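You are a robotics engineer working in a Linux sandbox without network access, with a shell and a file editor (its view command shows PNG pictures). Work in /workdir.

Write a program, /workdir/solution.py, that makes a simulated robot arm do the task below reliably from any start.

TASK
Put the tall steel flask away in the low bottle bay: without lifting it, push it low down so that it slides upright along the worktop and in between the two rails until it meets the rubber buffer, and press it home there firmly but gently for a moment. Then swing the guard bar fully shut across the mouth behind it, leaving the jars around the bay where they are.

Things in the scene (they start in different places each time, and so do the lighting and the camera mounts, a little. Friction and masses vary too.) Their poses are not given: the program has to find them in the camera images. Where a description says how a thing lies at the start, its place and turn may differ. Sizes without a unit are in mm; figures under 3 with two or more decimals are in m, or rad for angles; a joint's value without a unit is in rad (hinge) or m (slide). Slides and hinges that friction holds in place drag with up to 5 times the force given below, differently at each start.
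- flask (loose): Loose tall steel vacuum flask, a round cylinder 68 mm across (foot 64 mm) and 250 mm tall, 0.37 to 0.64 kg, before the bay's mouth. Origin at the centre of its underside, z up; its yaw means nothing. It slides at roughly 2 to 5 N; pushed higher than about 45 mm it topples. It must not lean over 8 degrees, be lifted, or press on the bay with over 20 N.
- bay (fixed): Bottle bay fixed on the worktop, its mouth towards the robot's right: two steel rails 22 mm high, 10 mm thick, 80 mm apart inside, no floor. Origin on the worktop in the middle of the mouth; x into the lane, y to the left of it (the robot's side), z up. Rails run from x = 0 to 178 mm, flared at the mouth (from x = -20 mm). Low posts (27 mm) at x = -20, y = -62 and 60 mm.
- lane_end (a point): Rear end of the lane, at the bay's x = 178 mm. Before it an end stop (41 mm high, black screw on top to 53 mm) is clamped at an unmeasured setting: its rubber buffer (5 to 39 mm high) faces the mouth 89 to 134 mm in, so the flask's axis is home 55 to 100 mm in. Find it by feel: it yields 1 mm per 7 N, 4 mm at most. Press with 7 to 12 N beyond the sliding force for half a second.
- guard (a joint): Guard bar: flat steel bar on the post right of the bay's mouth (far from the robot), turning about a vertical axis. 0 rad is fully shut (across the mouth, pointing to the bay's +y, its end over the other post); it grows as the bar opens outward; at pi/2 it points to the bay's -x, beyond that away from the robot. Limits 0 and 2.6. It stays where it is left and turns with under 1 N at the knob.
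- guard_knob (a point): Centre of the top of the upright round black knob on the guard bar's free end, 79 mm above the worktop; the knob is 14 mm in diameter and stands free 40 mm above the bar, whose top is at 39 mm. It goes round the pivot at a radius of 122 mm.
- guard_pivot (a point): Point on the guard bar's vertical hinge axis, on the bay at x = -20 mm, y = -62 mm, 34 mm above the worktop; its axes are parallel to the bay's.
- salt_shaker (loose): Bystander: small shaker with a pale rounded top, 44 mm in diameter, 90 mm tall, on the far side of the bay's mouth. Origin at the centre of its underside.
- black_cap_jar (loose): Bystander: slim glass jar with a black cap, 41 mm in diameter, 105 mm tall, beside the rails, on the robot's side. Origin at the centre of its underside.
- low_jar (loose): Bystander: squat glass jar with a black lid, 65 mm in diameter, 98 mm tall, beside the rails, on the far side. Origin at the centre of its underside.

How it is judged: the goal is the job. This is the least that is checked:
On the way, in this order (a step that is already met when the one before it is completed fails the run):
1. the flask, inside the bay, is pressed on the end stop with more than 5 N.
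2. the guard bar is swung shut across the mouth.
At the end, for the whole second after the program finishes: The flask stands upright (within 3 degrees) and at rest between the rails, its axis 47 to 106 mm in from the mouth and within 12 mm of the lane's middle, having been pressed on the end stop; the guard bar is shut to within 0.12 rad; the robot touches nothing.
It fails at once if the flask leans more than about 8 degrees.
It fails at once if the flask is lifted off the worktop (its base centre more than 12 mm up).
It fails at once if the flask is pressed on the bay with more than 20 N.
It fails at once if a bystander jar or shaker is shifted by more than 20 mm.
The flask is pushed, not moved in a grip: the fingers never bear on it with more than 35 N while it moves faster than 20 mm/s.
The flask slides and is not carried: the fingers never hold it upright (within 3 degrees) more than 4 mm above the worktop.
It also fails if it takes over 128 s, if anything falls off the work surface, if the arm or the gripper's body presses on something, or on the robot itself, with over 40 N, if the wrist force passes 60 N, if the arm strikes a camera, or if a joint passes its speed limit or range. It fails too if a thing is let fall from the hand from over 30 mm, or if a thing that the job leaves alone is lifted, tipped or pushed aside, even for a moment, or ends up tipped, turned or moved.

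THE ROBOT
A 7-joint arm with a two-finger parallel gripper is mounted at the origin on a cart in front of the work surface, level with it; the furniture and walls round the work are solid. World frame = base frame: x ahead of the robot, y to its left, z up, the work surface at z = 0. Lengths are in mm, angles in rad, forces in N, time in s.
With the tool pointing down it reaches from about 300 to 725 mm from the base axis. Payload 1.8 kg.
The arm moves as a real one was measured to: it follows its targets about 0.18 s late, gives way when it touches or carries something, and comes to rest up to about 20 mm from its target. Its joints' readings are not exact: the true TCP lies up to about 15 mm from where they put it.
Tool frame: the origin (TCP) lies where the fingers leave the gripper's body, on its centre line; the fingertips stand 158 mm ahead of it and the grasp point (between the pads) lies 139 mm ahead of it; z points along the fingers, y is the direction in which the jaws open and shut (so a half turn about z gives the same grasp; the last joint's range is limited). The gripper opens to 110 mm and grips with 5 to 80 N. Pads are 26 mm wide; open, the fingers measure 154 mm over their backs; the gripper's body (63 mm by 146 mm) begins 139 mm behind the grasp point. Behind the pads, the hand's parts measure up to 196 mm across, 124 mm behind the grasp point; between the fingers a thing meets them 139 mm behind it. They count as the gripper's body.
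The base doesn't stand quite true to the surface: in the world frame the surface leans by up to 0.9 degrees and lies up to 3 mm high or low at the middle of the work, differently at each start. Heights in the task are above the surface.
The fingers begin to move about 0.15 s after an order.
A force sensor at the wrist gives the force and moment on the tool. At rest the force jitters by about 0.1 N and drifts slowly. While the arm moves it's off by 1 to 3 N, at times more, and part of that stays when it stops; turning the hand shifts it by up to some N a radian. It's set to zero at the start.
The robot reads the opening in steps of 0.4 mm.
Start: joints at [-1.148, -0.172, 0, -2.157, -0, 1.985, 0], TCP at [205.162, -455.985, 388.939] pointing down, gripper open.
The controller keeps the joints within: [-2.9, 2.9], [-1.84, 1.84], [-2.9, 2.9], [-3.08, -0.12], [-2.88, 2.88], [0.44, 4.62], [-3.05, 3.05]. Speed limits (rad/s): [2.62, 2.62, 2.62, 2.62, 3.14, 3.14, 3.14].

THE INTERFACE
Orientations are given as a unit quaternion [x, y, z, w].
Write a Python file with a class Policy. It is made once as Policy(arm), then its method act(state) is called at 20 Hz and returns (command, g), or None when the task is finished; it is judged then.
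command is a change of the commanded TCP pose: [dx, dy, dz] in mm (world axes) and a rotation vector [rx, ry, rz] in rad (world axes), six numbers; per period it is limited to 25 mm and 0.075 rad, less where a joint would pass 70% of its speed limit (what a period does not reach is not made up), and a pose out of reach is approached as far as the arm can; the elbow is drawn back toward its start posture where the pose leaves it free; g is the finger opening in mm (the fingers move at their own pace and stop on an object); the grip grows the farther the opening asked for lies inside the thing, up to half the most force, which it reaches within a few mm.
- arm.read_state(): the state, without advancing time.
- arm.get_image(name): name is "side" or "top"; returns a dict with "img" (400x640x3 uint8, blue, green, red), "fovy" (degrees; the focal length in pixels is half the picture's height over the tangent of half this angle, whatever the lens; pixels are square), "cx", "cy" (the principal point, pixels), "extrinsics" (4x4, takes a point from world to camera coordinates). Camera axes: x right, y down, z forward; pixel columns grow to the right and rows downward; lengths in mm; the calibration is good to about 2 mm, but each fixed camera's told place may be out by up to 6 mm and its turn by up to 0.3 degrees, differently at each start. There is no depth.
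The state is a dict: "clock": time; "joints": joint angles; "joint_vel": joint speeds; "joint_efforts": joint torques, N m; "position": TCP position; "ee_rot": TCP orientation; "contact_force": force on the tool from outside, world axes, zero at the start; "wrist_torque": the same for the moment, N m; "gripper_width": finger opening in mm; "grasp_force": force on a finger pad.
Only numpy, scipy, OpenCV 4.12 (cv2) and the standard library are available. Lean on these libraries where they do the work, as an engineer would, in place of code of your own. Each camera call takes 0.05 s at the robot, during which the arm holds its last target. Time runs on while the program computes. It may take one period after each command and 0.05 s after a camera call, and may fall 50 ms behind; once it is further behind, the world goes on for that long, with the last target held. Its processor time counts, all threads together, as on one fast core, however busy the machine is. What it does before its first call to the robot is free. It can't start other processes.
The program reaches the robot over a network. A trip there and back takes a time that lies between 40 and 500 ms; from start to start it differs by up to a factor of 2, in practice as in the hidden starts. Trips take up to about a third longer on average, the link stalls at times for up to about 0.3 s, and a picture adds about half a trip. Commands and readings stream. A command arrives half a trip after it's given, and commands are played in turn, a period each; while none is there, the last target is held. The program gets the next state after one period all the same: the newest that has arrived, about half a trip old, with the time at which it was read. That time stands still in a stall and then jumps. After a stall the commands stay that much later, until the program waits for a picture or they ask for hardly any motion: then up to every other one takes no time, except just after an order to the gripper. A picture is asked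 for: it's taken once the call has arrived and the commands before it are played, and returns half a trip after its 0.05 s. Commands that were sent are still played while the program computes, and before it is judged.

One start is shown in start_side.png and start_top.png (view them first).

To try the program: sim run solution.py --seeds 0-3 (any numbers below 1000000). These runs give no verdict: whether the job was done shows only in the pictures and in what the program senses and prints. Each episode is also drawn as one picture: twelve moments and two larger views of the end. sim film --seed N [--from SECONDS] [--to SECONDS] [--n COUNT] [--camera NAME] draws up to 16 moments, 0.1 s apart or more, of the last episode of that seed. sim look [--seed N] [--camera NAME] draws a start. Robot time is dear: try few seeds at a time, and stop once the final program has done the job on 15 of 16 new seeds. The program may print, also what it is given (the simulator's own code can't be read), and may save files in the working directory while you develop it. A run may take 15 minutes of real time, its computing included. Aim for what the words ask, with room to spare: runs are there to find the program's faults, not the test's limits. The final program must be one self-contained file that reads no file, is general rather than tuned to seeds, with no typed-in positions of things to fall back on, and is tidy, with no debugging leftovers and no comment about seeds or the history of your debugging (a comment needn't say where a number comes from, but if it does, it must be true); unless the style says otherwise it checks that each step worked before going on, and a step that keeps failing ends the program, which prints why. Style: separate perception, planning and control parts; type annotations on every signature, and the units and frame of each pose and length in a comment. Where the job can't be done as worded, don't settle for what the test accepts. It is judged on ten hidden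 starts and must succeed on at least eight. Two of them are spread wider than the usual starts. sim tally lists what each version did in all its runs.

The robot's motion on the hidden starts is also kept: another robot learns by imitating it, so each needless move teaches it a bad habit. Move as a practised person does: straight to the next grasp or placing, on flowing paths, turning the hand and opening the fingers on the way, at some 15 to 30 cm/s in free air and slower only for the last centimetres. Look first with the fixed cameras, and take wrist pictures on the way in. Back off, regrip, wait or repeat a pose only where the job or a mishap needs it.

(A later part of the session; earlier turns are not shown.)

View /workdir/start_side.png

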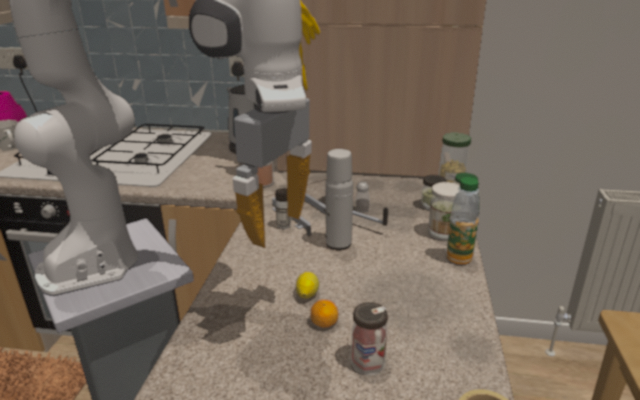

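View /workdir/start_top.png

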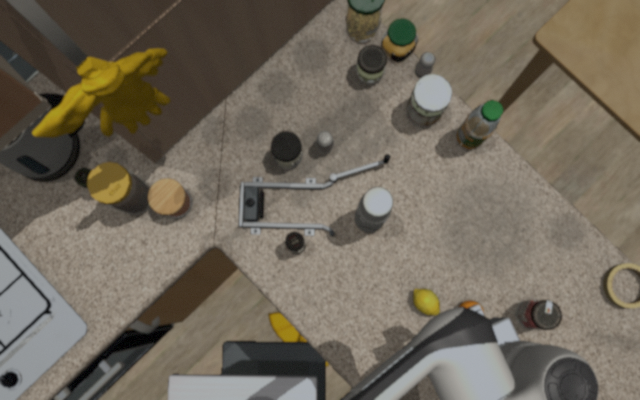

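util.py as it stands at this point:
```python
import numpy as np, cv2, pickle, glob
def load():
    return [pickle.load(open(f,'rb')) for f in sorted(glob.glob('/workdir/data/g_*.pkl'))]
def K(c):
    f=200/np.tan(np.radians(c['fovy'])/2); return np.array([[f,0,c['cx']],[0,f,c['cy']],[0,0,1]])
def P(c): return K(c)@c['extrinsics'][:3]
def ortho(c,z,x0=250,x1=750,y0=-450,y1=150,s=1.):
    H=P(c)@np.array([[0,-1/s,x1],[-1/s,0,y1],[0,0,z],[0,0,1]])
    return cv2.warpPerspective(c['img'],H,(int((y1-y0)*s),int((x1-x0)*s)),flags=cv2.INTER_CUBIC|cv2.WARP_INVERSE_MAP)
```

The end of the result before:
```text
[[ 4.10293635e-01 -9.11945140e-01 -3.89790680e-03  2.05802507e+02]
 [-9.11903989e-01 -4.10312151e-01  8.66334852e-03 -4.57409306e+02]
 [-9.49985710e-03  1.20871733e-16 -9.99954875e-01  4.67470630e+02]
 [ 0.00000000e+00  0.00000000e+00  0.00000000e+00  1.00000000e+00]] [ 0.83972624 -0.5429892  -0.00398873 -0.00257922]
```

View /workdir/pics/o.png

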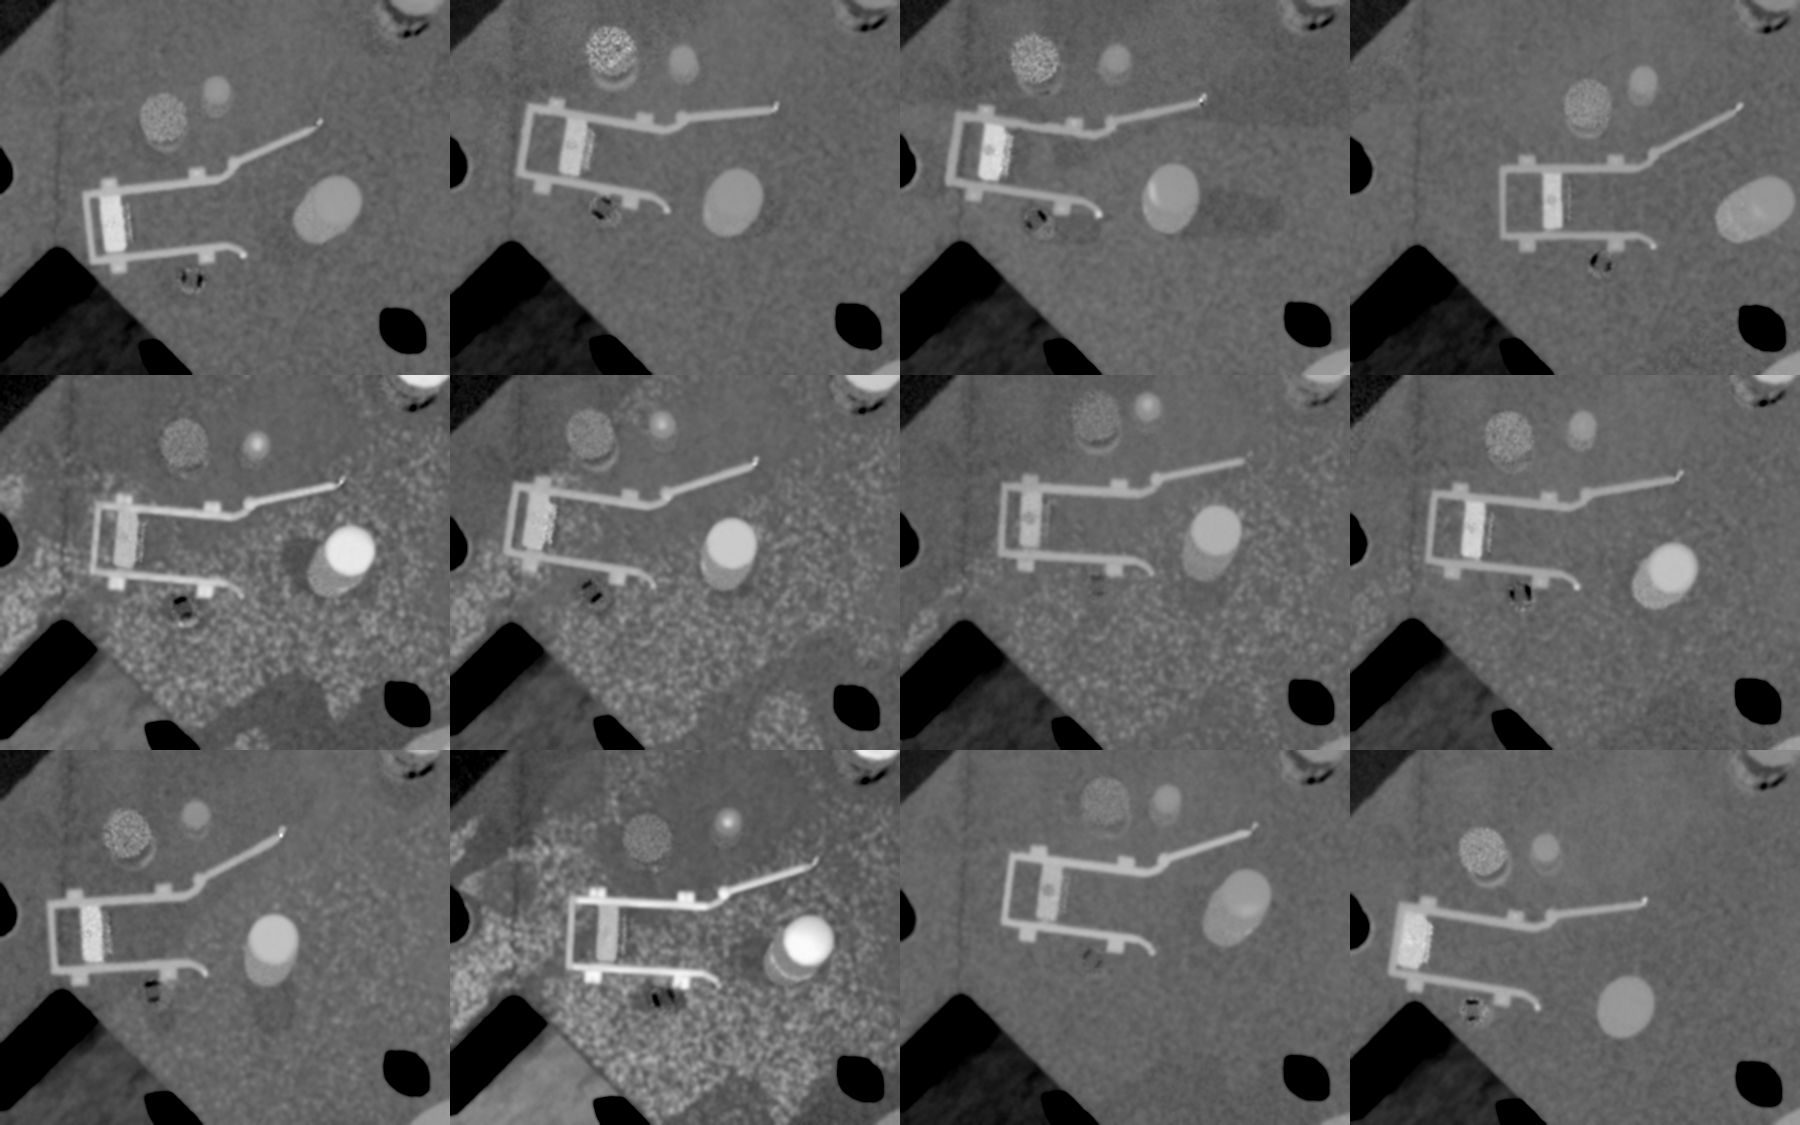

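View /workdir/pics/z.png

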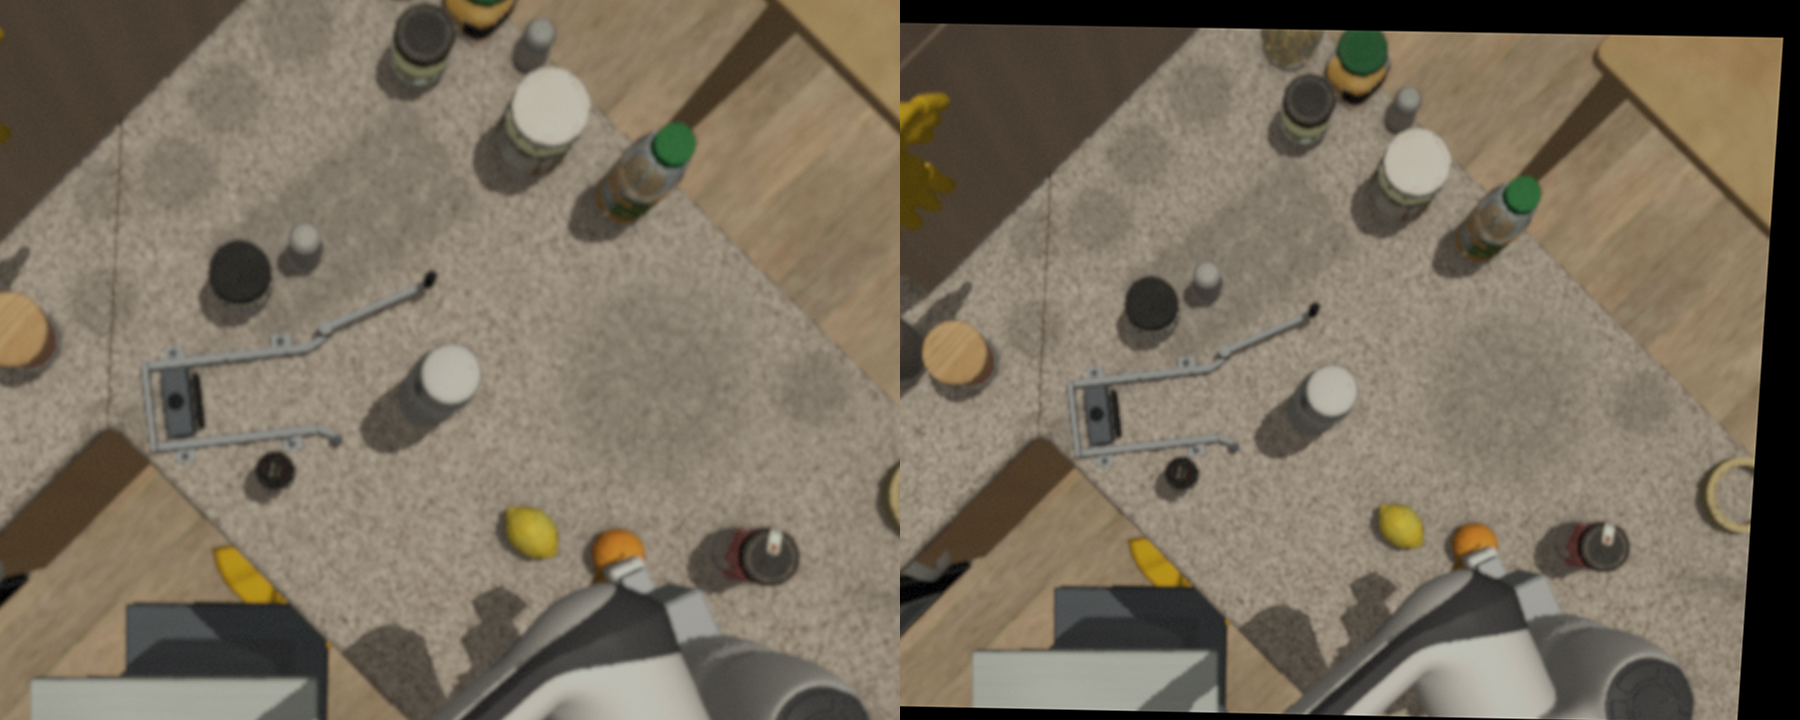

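```bash
cd /workdir; cat > p_head.py <<'E'
"""Slide the flask into the bottle bay, press it home and swing the guard bar shut.

Lengths are in mm, angles in rad, forces in N and times in s. Frames:
  world  the robot's base frame, as the joint readings give it.
  scene  the world frame as the top camera gives it, with z = 0 on the worktop. It differs from
         the world frame by a small shift, which is measured by looking at the fingers.
  bay    origin on the worktop in the middle of the mouth, x into the lane, y to its left, z up.
  tool   origin at the TCP, z along the fingers, y along the jaws' travel.
"""
from __future__ import annotations

from collections import deque
from collections.abc import Callable, Generator
from dataclasses import dataclass
from typing import Any

import cv2
import numpy as np
from scipy.interpolate import BPoly
from scipy.ndimage import map_coordinates
from scipy.optimize import minimize
from scipy.spatial.transform import Rotation, Slerp

Array = np.ndarray
UP = np.array([0.0, 0.0, 1.0])

# The things; lengths in mm, places in the bay frame.
FLASK_RADIUS = 34.0
FLASK_PROFILE = ((32.0, 0.0), (34.0, 8.0), (34.0, 165.0), (27.0, 250.0))  # (radius, height)
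RAIL_HEIGHT = 22.0
RAIL_Y = 45.0  # the rails' centre lines
LANE_LENGTH = 178.0
REAR_BAR_X = 183.0  # centre line of the bar that joins the rails
BUFFER_RANGE = (89.0, 134.0)  # x of the buffer's face
STOP_HEIGHT = 41.0
PIVOT = np.array([-20.0, -62.0, 0.0])
BAR_TOP = 39.0
KNOB_ORBIT = 122.0
KNOB_RADIUS = 7.0
KNOB_TOP = 79.0
GUARD_LIMIT = 2.6  # rad

# The hand; lengths in mm in the tool frame.
FINGER_LENGTH = 158.0


class StepFailed(Exception):
    """A step of the job did not work; the message says why."""


E
cat > p_perc.py <<'E'
# ------------------------------------------------------------------------------------------------
# Perception
# ------------------------------------------------------------------------------------------------

@dataclass(frozen=True)
class Bay:
    """The bay's pose in the scene frame."""

    origin: Array  # mm
    yaw: float  # rad

    @property
    def axes(self) -> Array:
        """The bay's x, y and z axes as rows, in the scene frame."""
        c, s = np.cos(self.yaw), np.sin(self.yaw)
        return np.array([[c, s, 0.0], [-s, c, 0.0], [0.0, 0.0, 1.0]])

    def to_scene(self, points: Array) -> Array:
        """Bay-frame points to the scene frame, mm."""
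        return np.asarray(points) @ self.axes + self.origin

    def from_scene(self, points: Array) -> Array:
        """Scene-frame points to the bay frame, mm."""
        return (np.asarray(points) - self.origin) @ self.axes.T


class View:
    """One calibrated picture, as colour channels that shadows hardly change."""

    def __init__(self, shot: dict[str, Any]) -> None:
        image = cv2.GaussianBlur(shot["img"].astype(np.float32), (0, 0), 0.6)
        blue, green, red = cv2.split(np.log(image + 4.0))
        self.light = (blue + green + red) / 3.0
        self.steel = blue - red  # high on bare steel, low on the warm worktop
        self.amber = (image[..., 2] - image[..., 0]) / (image[..., 2] + image[..., 0] + 8.0)
        focal = 0.5 * image.shape[0] / np.tan(np.radians(shot["fovy"]) / 2.0)  # pixels
        lens = np.array([[focal, 0.0, shot["cx"]], [0.0, focal, shot["cy"]], [0.0, 0.0, 1.0]])
        self.matrix = lens @ np.asarray(shot["extrinsics"])[:3]
        self.shift = np.zeros(2)  # pixels; corrects the camera's told mounting

    def project(self, points: Array) -> Array:
        """Scene-frame points (mm) to pixels (column, row)."""
        rays = points @ self.matrix[:, :3].T + self.matrix[:, 3]
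        return rays[..., :2] / rays[..., 2:] + self.shift

    def plan_view(self, channel: Array, corner: Array, step: float, size: tuple[int, int]) -> Array:
        """Resample a channel on the level plane through a corner (scene, mm), step mm a pixel."""
        plane = np.array([[step, 0, corner[0]], [0, step, corner[1]], [0, 0, corner[2]], [0, 0, 1]])
        return cv2.warpPerspective(channel, self.matrix @ plane, size,
                                   flags=cv2.INTER_LINEAR | cv2.WARP_INVERSE_MAP,
                                   borderMode=cv2.BORDER_REPLICATE)


def sample(channel: Array, pixels: Array) -> Array:
    """A channel's values at pixels (column, row)."""
    return map_coordinates(channel, [pixels[..., 1], pixels[..., 0]], order=1, mode="nearest")


def grid(*axes: Array) -> Array:
    """Every combination of the values along the axes, one to a row."""
    return np.stack(np.meshgrid(*axes, indexing="ij"), axis=-1).reshape(-1, len(axes))


def maximise(score: Callable[[Array], float], start: Array, steps: Array) -> tuple[Array, float]:
    """Climb from a start to the nearest peak of a score; returns the place and the height."""
    simplex = np.vstack([np.zeros(len(start)), np.eye(len(start))])
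    best = minimize(lambda u: -score(start + u * steps), simplex[0], method="Nelder-Mead",
                    options={"initial_simplex": simplex, "xatol": 0.05, "fatol": 1e-3})
    return start + best.x * steps, -float(best.fun)


def strip(start: Array, end: Array, count: int) -> Array:
    """Points (mm) on a level strip's centre line and on both flanks, shape (3, count, 3)."""
    centre = np.linspace(start, end, count)
    across = np.cross(UP, centre[-1] - centre[0])
    across *= 10.0 / np.linalg.norm(across)
    return np.stack([centre, centre + across, centre - across])


def strip_contrast(view: View, points: Array) -> Array:
    """How much more like steel strips (scene, mm) are than their flanks, 0 to 1 when they are."""
    values = sample(view.steel, view.project(points))
    ridge = values[..., 0, :] - 0.5 * (values[..., 1, :] + values[..., 2, :])
    return np.tanh(ridge / 0.15).mean(axis=-1)


def outline(view: View, points: Array, spacing: float = 2.0) -> tuple[Array, Array]:
    """Pixels along the outline of a convex body (scene, mm), and their outward normals."""
    corners = cv2.convexHull(view.project(points).astype(np.float32))[:, 0].astype(float)
    sides = np.roll(corners, -1, axis=0) - corners
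    lengths = np.linalg.norm(sides, axis=1)
    ends = np.cumsum(lengths)
    along = np.arange(0.0, ends[-1], spacing)
    index = np.searchsorted(ends, along, side="right")
    tangents = sides[index] / lengths[index, None]
    pixels = corners[index] + tangents * (along - ends[index] + lengths[index])[:, None]
    return pixels, tangents[:, ::-1] * [1.0, -1.0]


def edge_step(channel: Array, pixels: Array, normals: Array) -> Array:
    """A channel's value just inside an outline less its value just outside."""
    return sample(channel, pixels - 1.3 * normals) - sample(channel, pixels + 1.3 * normals)


def turned_body(base: Array, profile: tuple[tuple[float, float], ...]) -> Array:
    """Points of an upright round body from its base centre and (radius, height) pairs, mm."""
    turn = np.linspace(0.0, 2.0 * np.pi, 32, endpoint=False)
    return base + np.vstack([np.column_stack([r * np.cos(turn), r * np.sin(turn), np.full(32, z)])
                             for r, z in profile])


def knob_place(angle: float | Array, height: float) -> Array:
    """The point on the knob's axis at a height (bay frame, mm) for a guard angle (rad)."""
    angle = np.asarray(angle)
    return PIVOT + np.stack([-KNOB_ORBIT * np.sin(angle), KNOB_ORBIT * np.cos(angle),
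                             np.full(angle.shape, height)], axis=-1)


def find_bay(top: View) -> Bay:
    """Match the rails' U shape over the arm's reach, then refine the match in the picture."""
    z = RAIL_HEIGHT
    frame = np.concatenate([
        strip([0.0, RAIL_Y, z], [LANE_LENGTH, RAIL_Y, z], 40),
        strip([0.0, -RAIL_Y, z], [LANE_LENGTH, -RAIL_Y, z], 40),
        strip([REAR_BAR_X, -RAIL_Y + 8, z], [REAR_BAR_X, RAIL_Y - 8, z], 30),
        strip([-3.0, RAIL_Y + 1, z], [-18.0, RAIL_Y + 12, z], 8),
        strip([-3.0, -RAIL_Y - 1, z], [-18.0, -RAIL_Y - 12, z], 8)], axis=1)
    step, half = 3.0, 45  # mm a pixel; the template's half size in pixels
    corner = np.array([150.0, -550.0, z])  # scene frame, mm
    plan = top.plan_view(top.steel, corner, step, (230, 300))
    ridges = np.tanh((plan - cv2.medianBlur(cv2.blur(plan, (5, 5)), 5)) / 0.08)
    middle = np.array([LANE_LENGTH / 2.0, 0.0, 0.0])  # bay frame, mm
    matches = []
    for yaw in np.pi / 2.0 + np.arange(-0.7, 0.71, 0.05):  # the mouth faces the robot's right
        turned = Bay(np.zeros(3), yaw)
        cells = np.rint(turned.to_scene(frame - middle)[..., :2] / step).astype(int) + half
        template = np.zeros((2 * half + 1, 2 * half + 1), np.float32)
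        for line, weight in zip(cells, (1.0, -0.5, -0.5)):
            np.add.at(template, (line[:, 1], line[:, 0]), weight)
        _, peak, _, cell = cv2.minMaxLoc(cv2.matchTemplate(ridges, template, cv2.TM_CCORR))
        origin = corner[:2] + step * (np.array(cell) + half) - turned.to_scene(middle)[:2]
        matches.append((peak, *origin, yaw))

    def score(pose: Array) -> float:
        return float(strip_contrast(top, Bay(np.append(pose[:2], 0.0), pose[2]).to_scene(frame)))

    pose, quality = maximise(score, np.array(max(matches)[1:]), np.array([2.0, 2.0, 0.02]))
    DBG['bay'] = quality
    if quality < 0.3:
        raise StepFailed("the bay's rails are not to be seen")
    return Bay(np.append(pose[:2], 0.0), float(pose[2]))


def find_buffer(top: View, bay: Bay) -> float:
    """Roughly where the buffer's face is (bay x, mm): the front edge of the dark end stop."""
    xs = np.arange(BUFFER_RANGE[0] - 10.0, BUFFER_RANGE[1] + 20.0)
    points = grid(xs, np.linspace(-22.0, 22.0, 12), np.array([STOP_HEIGHT - 2.0]))
    light = sample(top.light, top.project(bay.to_scene(points))).reshape(len(xs), -1).mean(axis=1)
    drop = light[:-6] - light[6:]
    first = np.argmax(drop > 0.6 * drop.max())
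    return float(np.clip(xs[first + np.argmax(drop[first:first + 6])] + 3.0, *BUFFER_RANGE))


def find_guard(top: View, bay: Bay) -> float:
    """The guard's angle (rad): where a steel strip leaves the pivot and ends in a dark knob."""
    angles = np.arange(-0.1, GUARD_LIMIT + 0.1, 0.01)
    hinge = PIVOT + BAR_TOP * UP
    bars = np.stack([strip(hinge + 0.15 * (end - hinge), hinge + 0.85 * (end - hinge), 25)
                     for end in knob_place(angles, BAR_TOP)])
    steel = strip_contrast(top, bay.to_scene(bars))
    knobs = knob_place(angles, KNOB_TOP - 12.0)[:, None]
    inner, outer = (sample(top.light, top.project(bay.to_scene(
        knobs + turned_body(np.zeros(3), ((radius, 0.0),))))).mean(axis=1) for radius in (3, 16))
    best = np.argmax(steel + 0.5 * np.tanh(outer - inner))
    DBG['guard'] = steel[best], (outer-inner)[best]
    if steel[best] < 0.25:
        raise StepFailed("the guard bar is not to be seen")
    return float(angles[best])


def find_flask(top: View, bay: Bay, x_range: tuple[float, float], y_reach: float) -> Array:
    """The centre of the flask's underside (scene, mm), sought in a box in the bay frame (mm)."""
    def scores(base: Array, shifts: Array) -> Array:
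        body = turned_body(base, FLASK_PROFILE)
        moved = (top.project(base + 150.0 * UP + shifts) - top.project(base + 150.0 * UP))[:, None]
        pixels, normals = outline(top, body, 3.0)
        rim, rim_normals = outline(top, body[-32:], 3.0)
        return (np.tanh(edge_step(top.steel, pixels + moved, normals) / 0.1).mean(axis=1)
                + 0.5 * np.tanh(edge_step(top.light, rim + moved, rim_normals) / 0.3).mean(axis=1))

    tile = grid(np.arange(-20.0, 20.0, 4.0), np.arange(-20.0, 20.0, 4.0), np.zeros(1)) @ bay.axes
    centres = bay.to_scene(grid(np.arange(x_range[0] + 20.0, x_range[1] + 20.0, 40.0),
                                np.arange(20.0 - y_reach, y_reach, 40.0), np.zeros(1)))
    table = np.array([scores(centre, tile) for centre in centres])
    centre, cell = np.unravel_index(table.argmax(), table.shape)
    place, quality = maximise(lambda xy: scores(np.append(xy, 0.0), np.zeros((1, 3)))[0],
                              (centres[centre] + tile[cell])[:2], np.array([2.0, 2.0]))
    DBG['flask'] = quality
    if quality < 0.35:
        raise StepFailed("the flask is not to be seen standing where it should be")
    return np.append(place, 0.0)


def align_side_camera(side: View, flask: Array, knob: Array) -> Array:
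    """The pixel shift that puts the flask and knob (bases, scene, mm) where the side view has them."""
    body, body_normals = outline(side, turned_body(flask, FLASK_PROFILE))
    foot, foot_normals = outline(side, turned_body(flask, FLASK_PROFILE[:2]), 1.0)
    near = foot_normals[:, 1] > 0.6
    post, post_normals = outline(side, turned_body(
        knob, ((KNOB_RADIUS, BAR_TOP), (KNOB_RADIUS, KNOB_TOP))), 1.0)

    def scores(shifts: Array) -> Array:
        moved = shifts[:, None]
        clear = sample(side.amber, body + moved + 1.3 * body_normals) < 0.4  # not behind a finger
        return ((clear * np.tanh(edge_step(side.steel, body + moved, body_normals) / 0.15)).mean(1)
                - 0.5 * np.tanh(edge_step(side.light, foot[near] + moved, foot_normals[near])).mean(1)
                - np.tanh(edge_step(side.light, post + moved, post_normals)).mean(1))

    shifts = grid(np.arange(-12.0, 12.1), np.arange(-12.0, 12.1))
    shift, quality = maximise(lambda s: scores(s[None])[0], shifts[scores(shifts).argmax()],
                              np.array([0.5, 0.5]))
    DBG['side'] = quality
    if quality < 0.4:
        raise StepFailed("the two cameras do not agree on the flask and the knob")
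    return shift


E
cat > tp.py <<'E'
DBG={}
exec(compile(open('p_head.py').read()+open('p_perc.py').read(),'x','exec'))
import util,time,sys
D=util.load()[int(sys.argv[1]) if len(sys.argv)>1 else 0:]
acc=[];ims=[];tops=[]
for d in D:
    t=time.process_time()
    top,side=View(d['top']),View(d['side'])
    b=find_bay(top);t1=time.process_time()-t;g=find_guard(top,b);bu=find_buffer(top,b);f=find_flask(top,b,(-280,-40),120)
    k=b.to_scene(knob_place(g,0));side.shift=align_side_camera(side,f,k)
    print(b.origin.round()[:2],'%.2f g %.2f buf %.0f'%(b.yaw,g,bu),f.round()[:2],b.from_scene(f).round()[:2],side.shift.round(1),{k:np.round(v,2).tolist() for k,v in DBG.items()},'t %.2f %.2f'%(t1,time.process_time()-t))
    pts=grid(np.arange(-110,110,.33),np.arange(-50,210,.33),np.array([22.]))[:,[1,0,2]]
    acc.append(sample(top.steel,top.project(b.to_scene(pts))).reshape(-1,len(np.arange(-50,210,.33))))
    for v,c,L,box in ((side,d['side'],ims,(110,270,220,420)),(top,d['top'],tops,(120,280,230,460))):
        im=cv2.resize(c['img'],None,fx=3,fy=3,interpolation=cv2.INTER_CUBIC)
        P=[outline(v,turned_body(f,FLASK_PROFILE))[0],outline(v,turned_body(k,((7,39),(7,79))))[0],v.project(b.to_scene(np.vstack([np.linspace([0,45,22],[178,45,22],20),np.linspace([0,-45,22],[178,-45,22],20),np.linspace([bu,-25,39],[bu,25,39],10)])))]
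        for p in np.vstack(P): cv2.circle(im,tuple(np.rint(p*3+1).astype(int).tolist()),1,(0,0,255),-1)
        L.append(im[box[0]*3:box[1]*3,box[2]*3:box[3]*3])
a=np.mean(acc,0);a=cv2.normalize(a,None,0,255,cv2.NORM_MINMAX).astype(np.uint8);a=cv2.cvtColor(a,8)
for x in (-20,0,178,188): cv2.line(a,(int((x+50)/.33),0),(int((x+50)/.33),700),(0,0,255))
for y in (-62,-40,-50,40,50,60): cv2.line(a,(0,int((y+110)/.33)),(800,int((y+110)/.33)),(0,0,255))
cv2.imwrite('pics/z.png',a)
for n,L in (('s',ims),('o',tops)): cv2.imwrite('pics/%s.png'%n,np.vstack([np.hstack(L[i:i+3]) for i in range(0,min(12,len(L)//3*3),3)]))
E
python3 tp.py
```

View /workdir/pics/o.png

View /workdir/pics/s.png

View /workdir/pics/z.png

```text
[ 467. -150.] 1.69 g 1.87 buf 124 [ 461. -274.] [-123.   21.] [4.6 2.2] {'bay': 0.66, 'guard': [0.7599999904632568, 1.0], 'flask': 0.96, 'side': 1.26} t 0.04 0.09
[ 532. -130.] 1.40 g 1.83 buf 89 [ 467. -220.] [-100.   48.] [-2.2  1. ] {'bay': 0.62, 'guard': [0.699999988079071, 1.1699999570846558], 'flask': 0.94, 'side': 1.08} t 0.11 0.26
[ 526. -104.] 1.43 g 1.93 buf 103 [ 471. -208.] [-111.   39.] [-2.1 -1.4] {'bay': 0.57, 'guard': [0.6499999761581421, 1.2000000476837158], 'flask': 0.86, 'side': 1.05} t 0.11 0.29
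[ 481. -236.] 1.58 g 2.04 buf 89 [ 457. -370.] [-134.   26.] [-0.7  0.8] {'bay': 0.55, 'guard': [0.6499999761581421, 0.9100000262260437], 'flask': 0.8, 'side': 1.23} t 0.10 0.30
[ 517. -159.] 1.49 g 1.86 buf 114 [ 484. -293.] [-137.   21.] [-0.5 -1.2] {'bay': 0.7, 'guard': [0.8799999952316284, 0.9599999785423279], 'flask': 0.94, 'side': 1.3} t 0.11 0.30
[ 531. -112.] 1.42 g 2.05 buf 120 [ 498. -214.] [-106.   17.] [1.4 0.5] {'bay': 0.64, 'guard': [0.800000011920929, 0.9900000095367432], 'flask': 0.97, 'side': 1.19} t 0.11 0.30
[ 548. -169.] 1.52 g 1.83 buf 117 [ 510. -257.] [-90.  33.] [-0.2 -2.6] {'bay': 0.6, 'guard': [0.6899999976158142, 0.7799999713897705], 'flask': 0.84, 'side': 1.34} t 0.10 0.29
[ 529. -140.] 1.47 g 1.83 buf 98 [ 467. -260.] [-126.   50.] [-2.1 -1. ] {'bay': 0.59, 'guard': [0.6600000262260437, 1.1200000047683716], 'flask': 0.93, 'side': 1.11} t 0.10 0.28
[ 511. -102.] 1.63 g 2.00 buf 102 [ 470. -205.] [-100.   48.] [-4.7  2. ] {'bay': 0.69, 'guard': [0.7400000095367432, 0.8199999928474426], 'flask': 0.96, 'side': 0.92} t 0.10 0.28
[ 497. -193.] 1.52 g 1.92 buf 106 [ 469. -299.] [-108.   23.] [1.9 1.5] {'bay': 0.81, 'guard': [0.8999999761581421, 1.159999966621399], 'flask': 0.89, 'side': 1.07} t 0.11 0.26
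[ 542. -175.] 1.44 g 2.02 buf 99 [ 523. -288.] [-114.    4.] [-1.8 -1.7] {'bay': 0.7, 'guard': [0.7799999713897705, 0.949999988079071], 'flask': 0.91, 'side': 1.04} t 0.09 0.27
[469. -92.] 1.41 g 1.86 buf 133 [ 399. -211.] [-128.   50.] [ 1.8 -2.1] {'bay': 0.49, 'guard': [0.6800000071525574, 0.8700000047683716], 'flask': 0.83, 'side': 0.64} t 0.10 0.29
```

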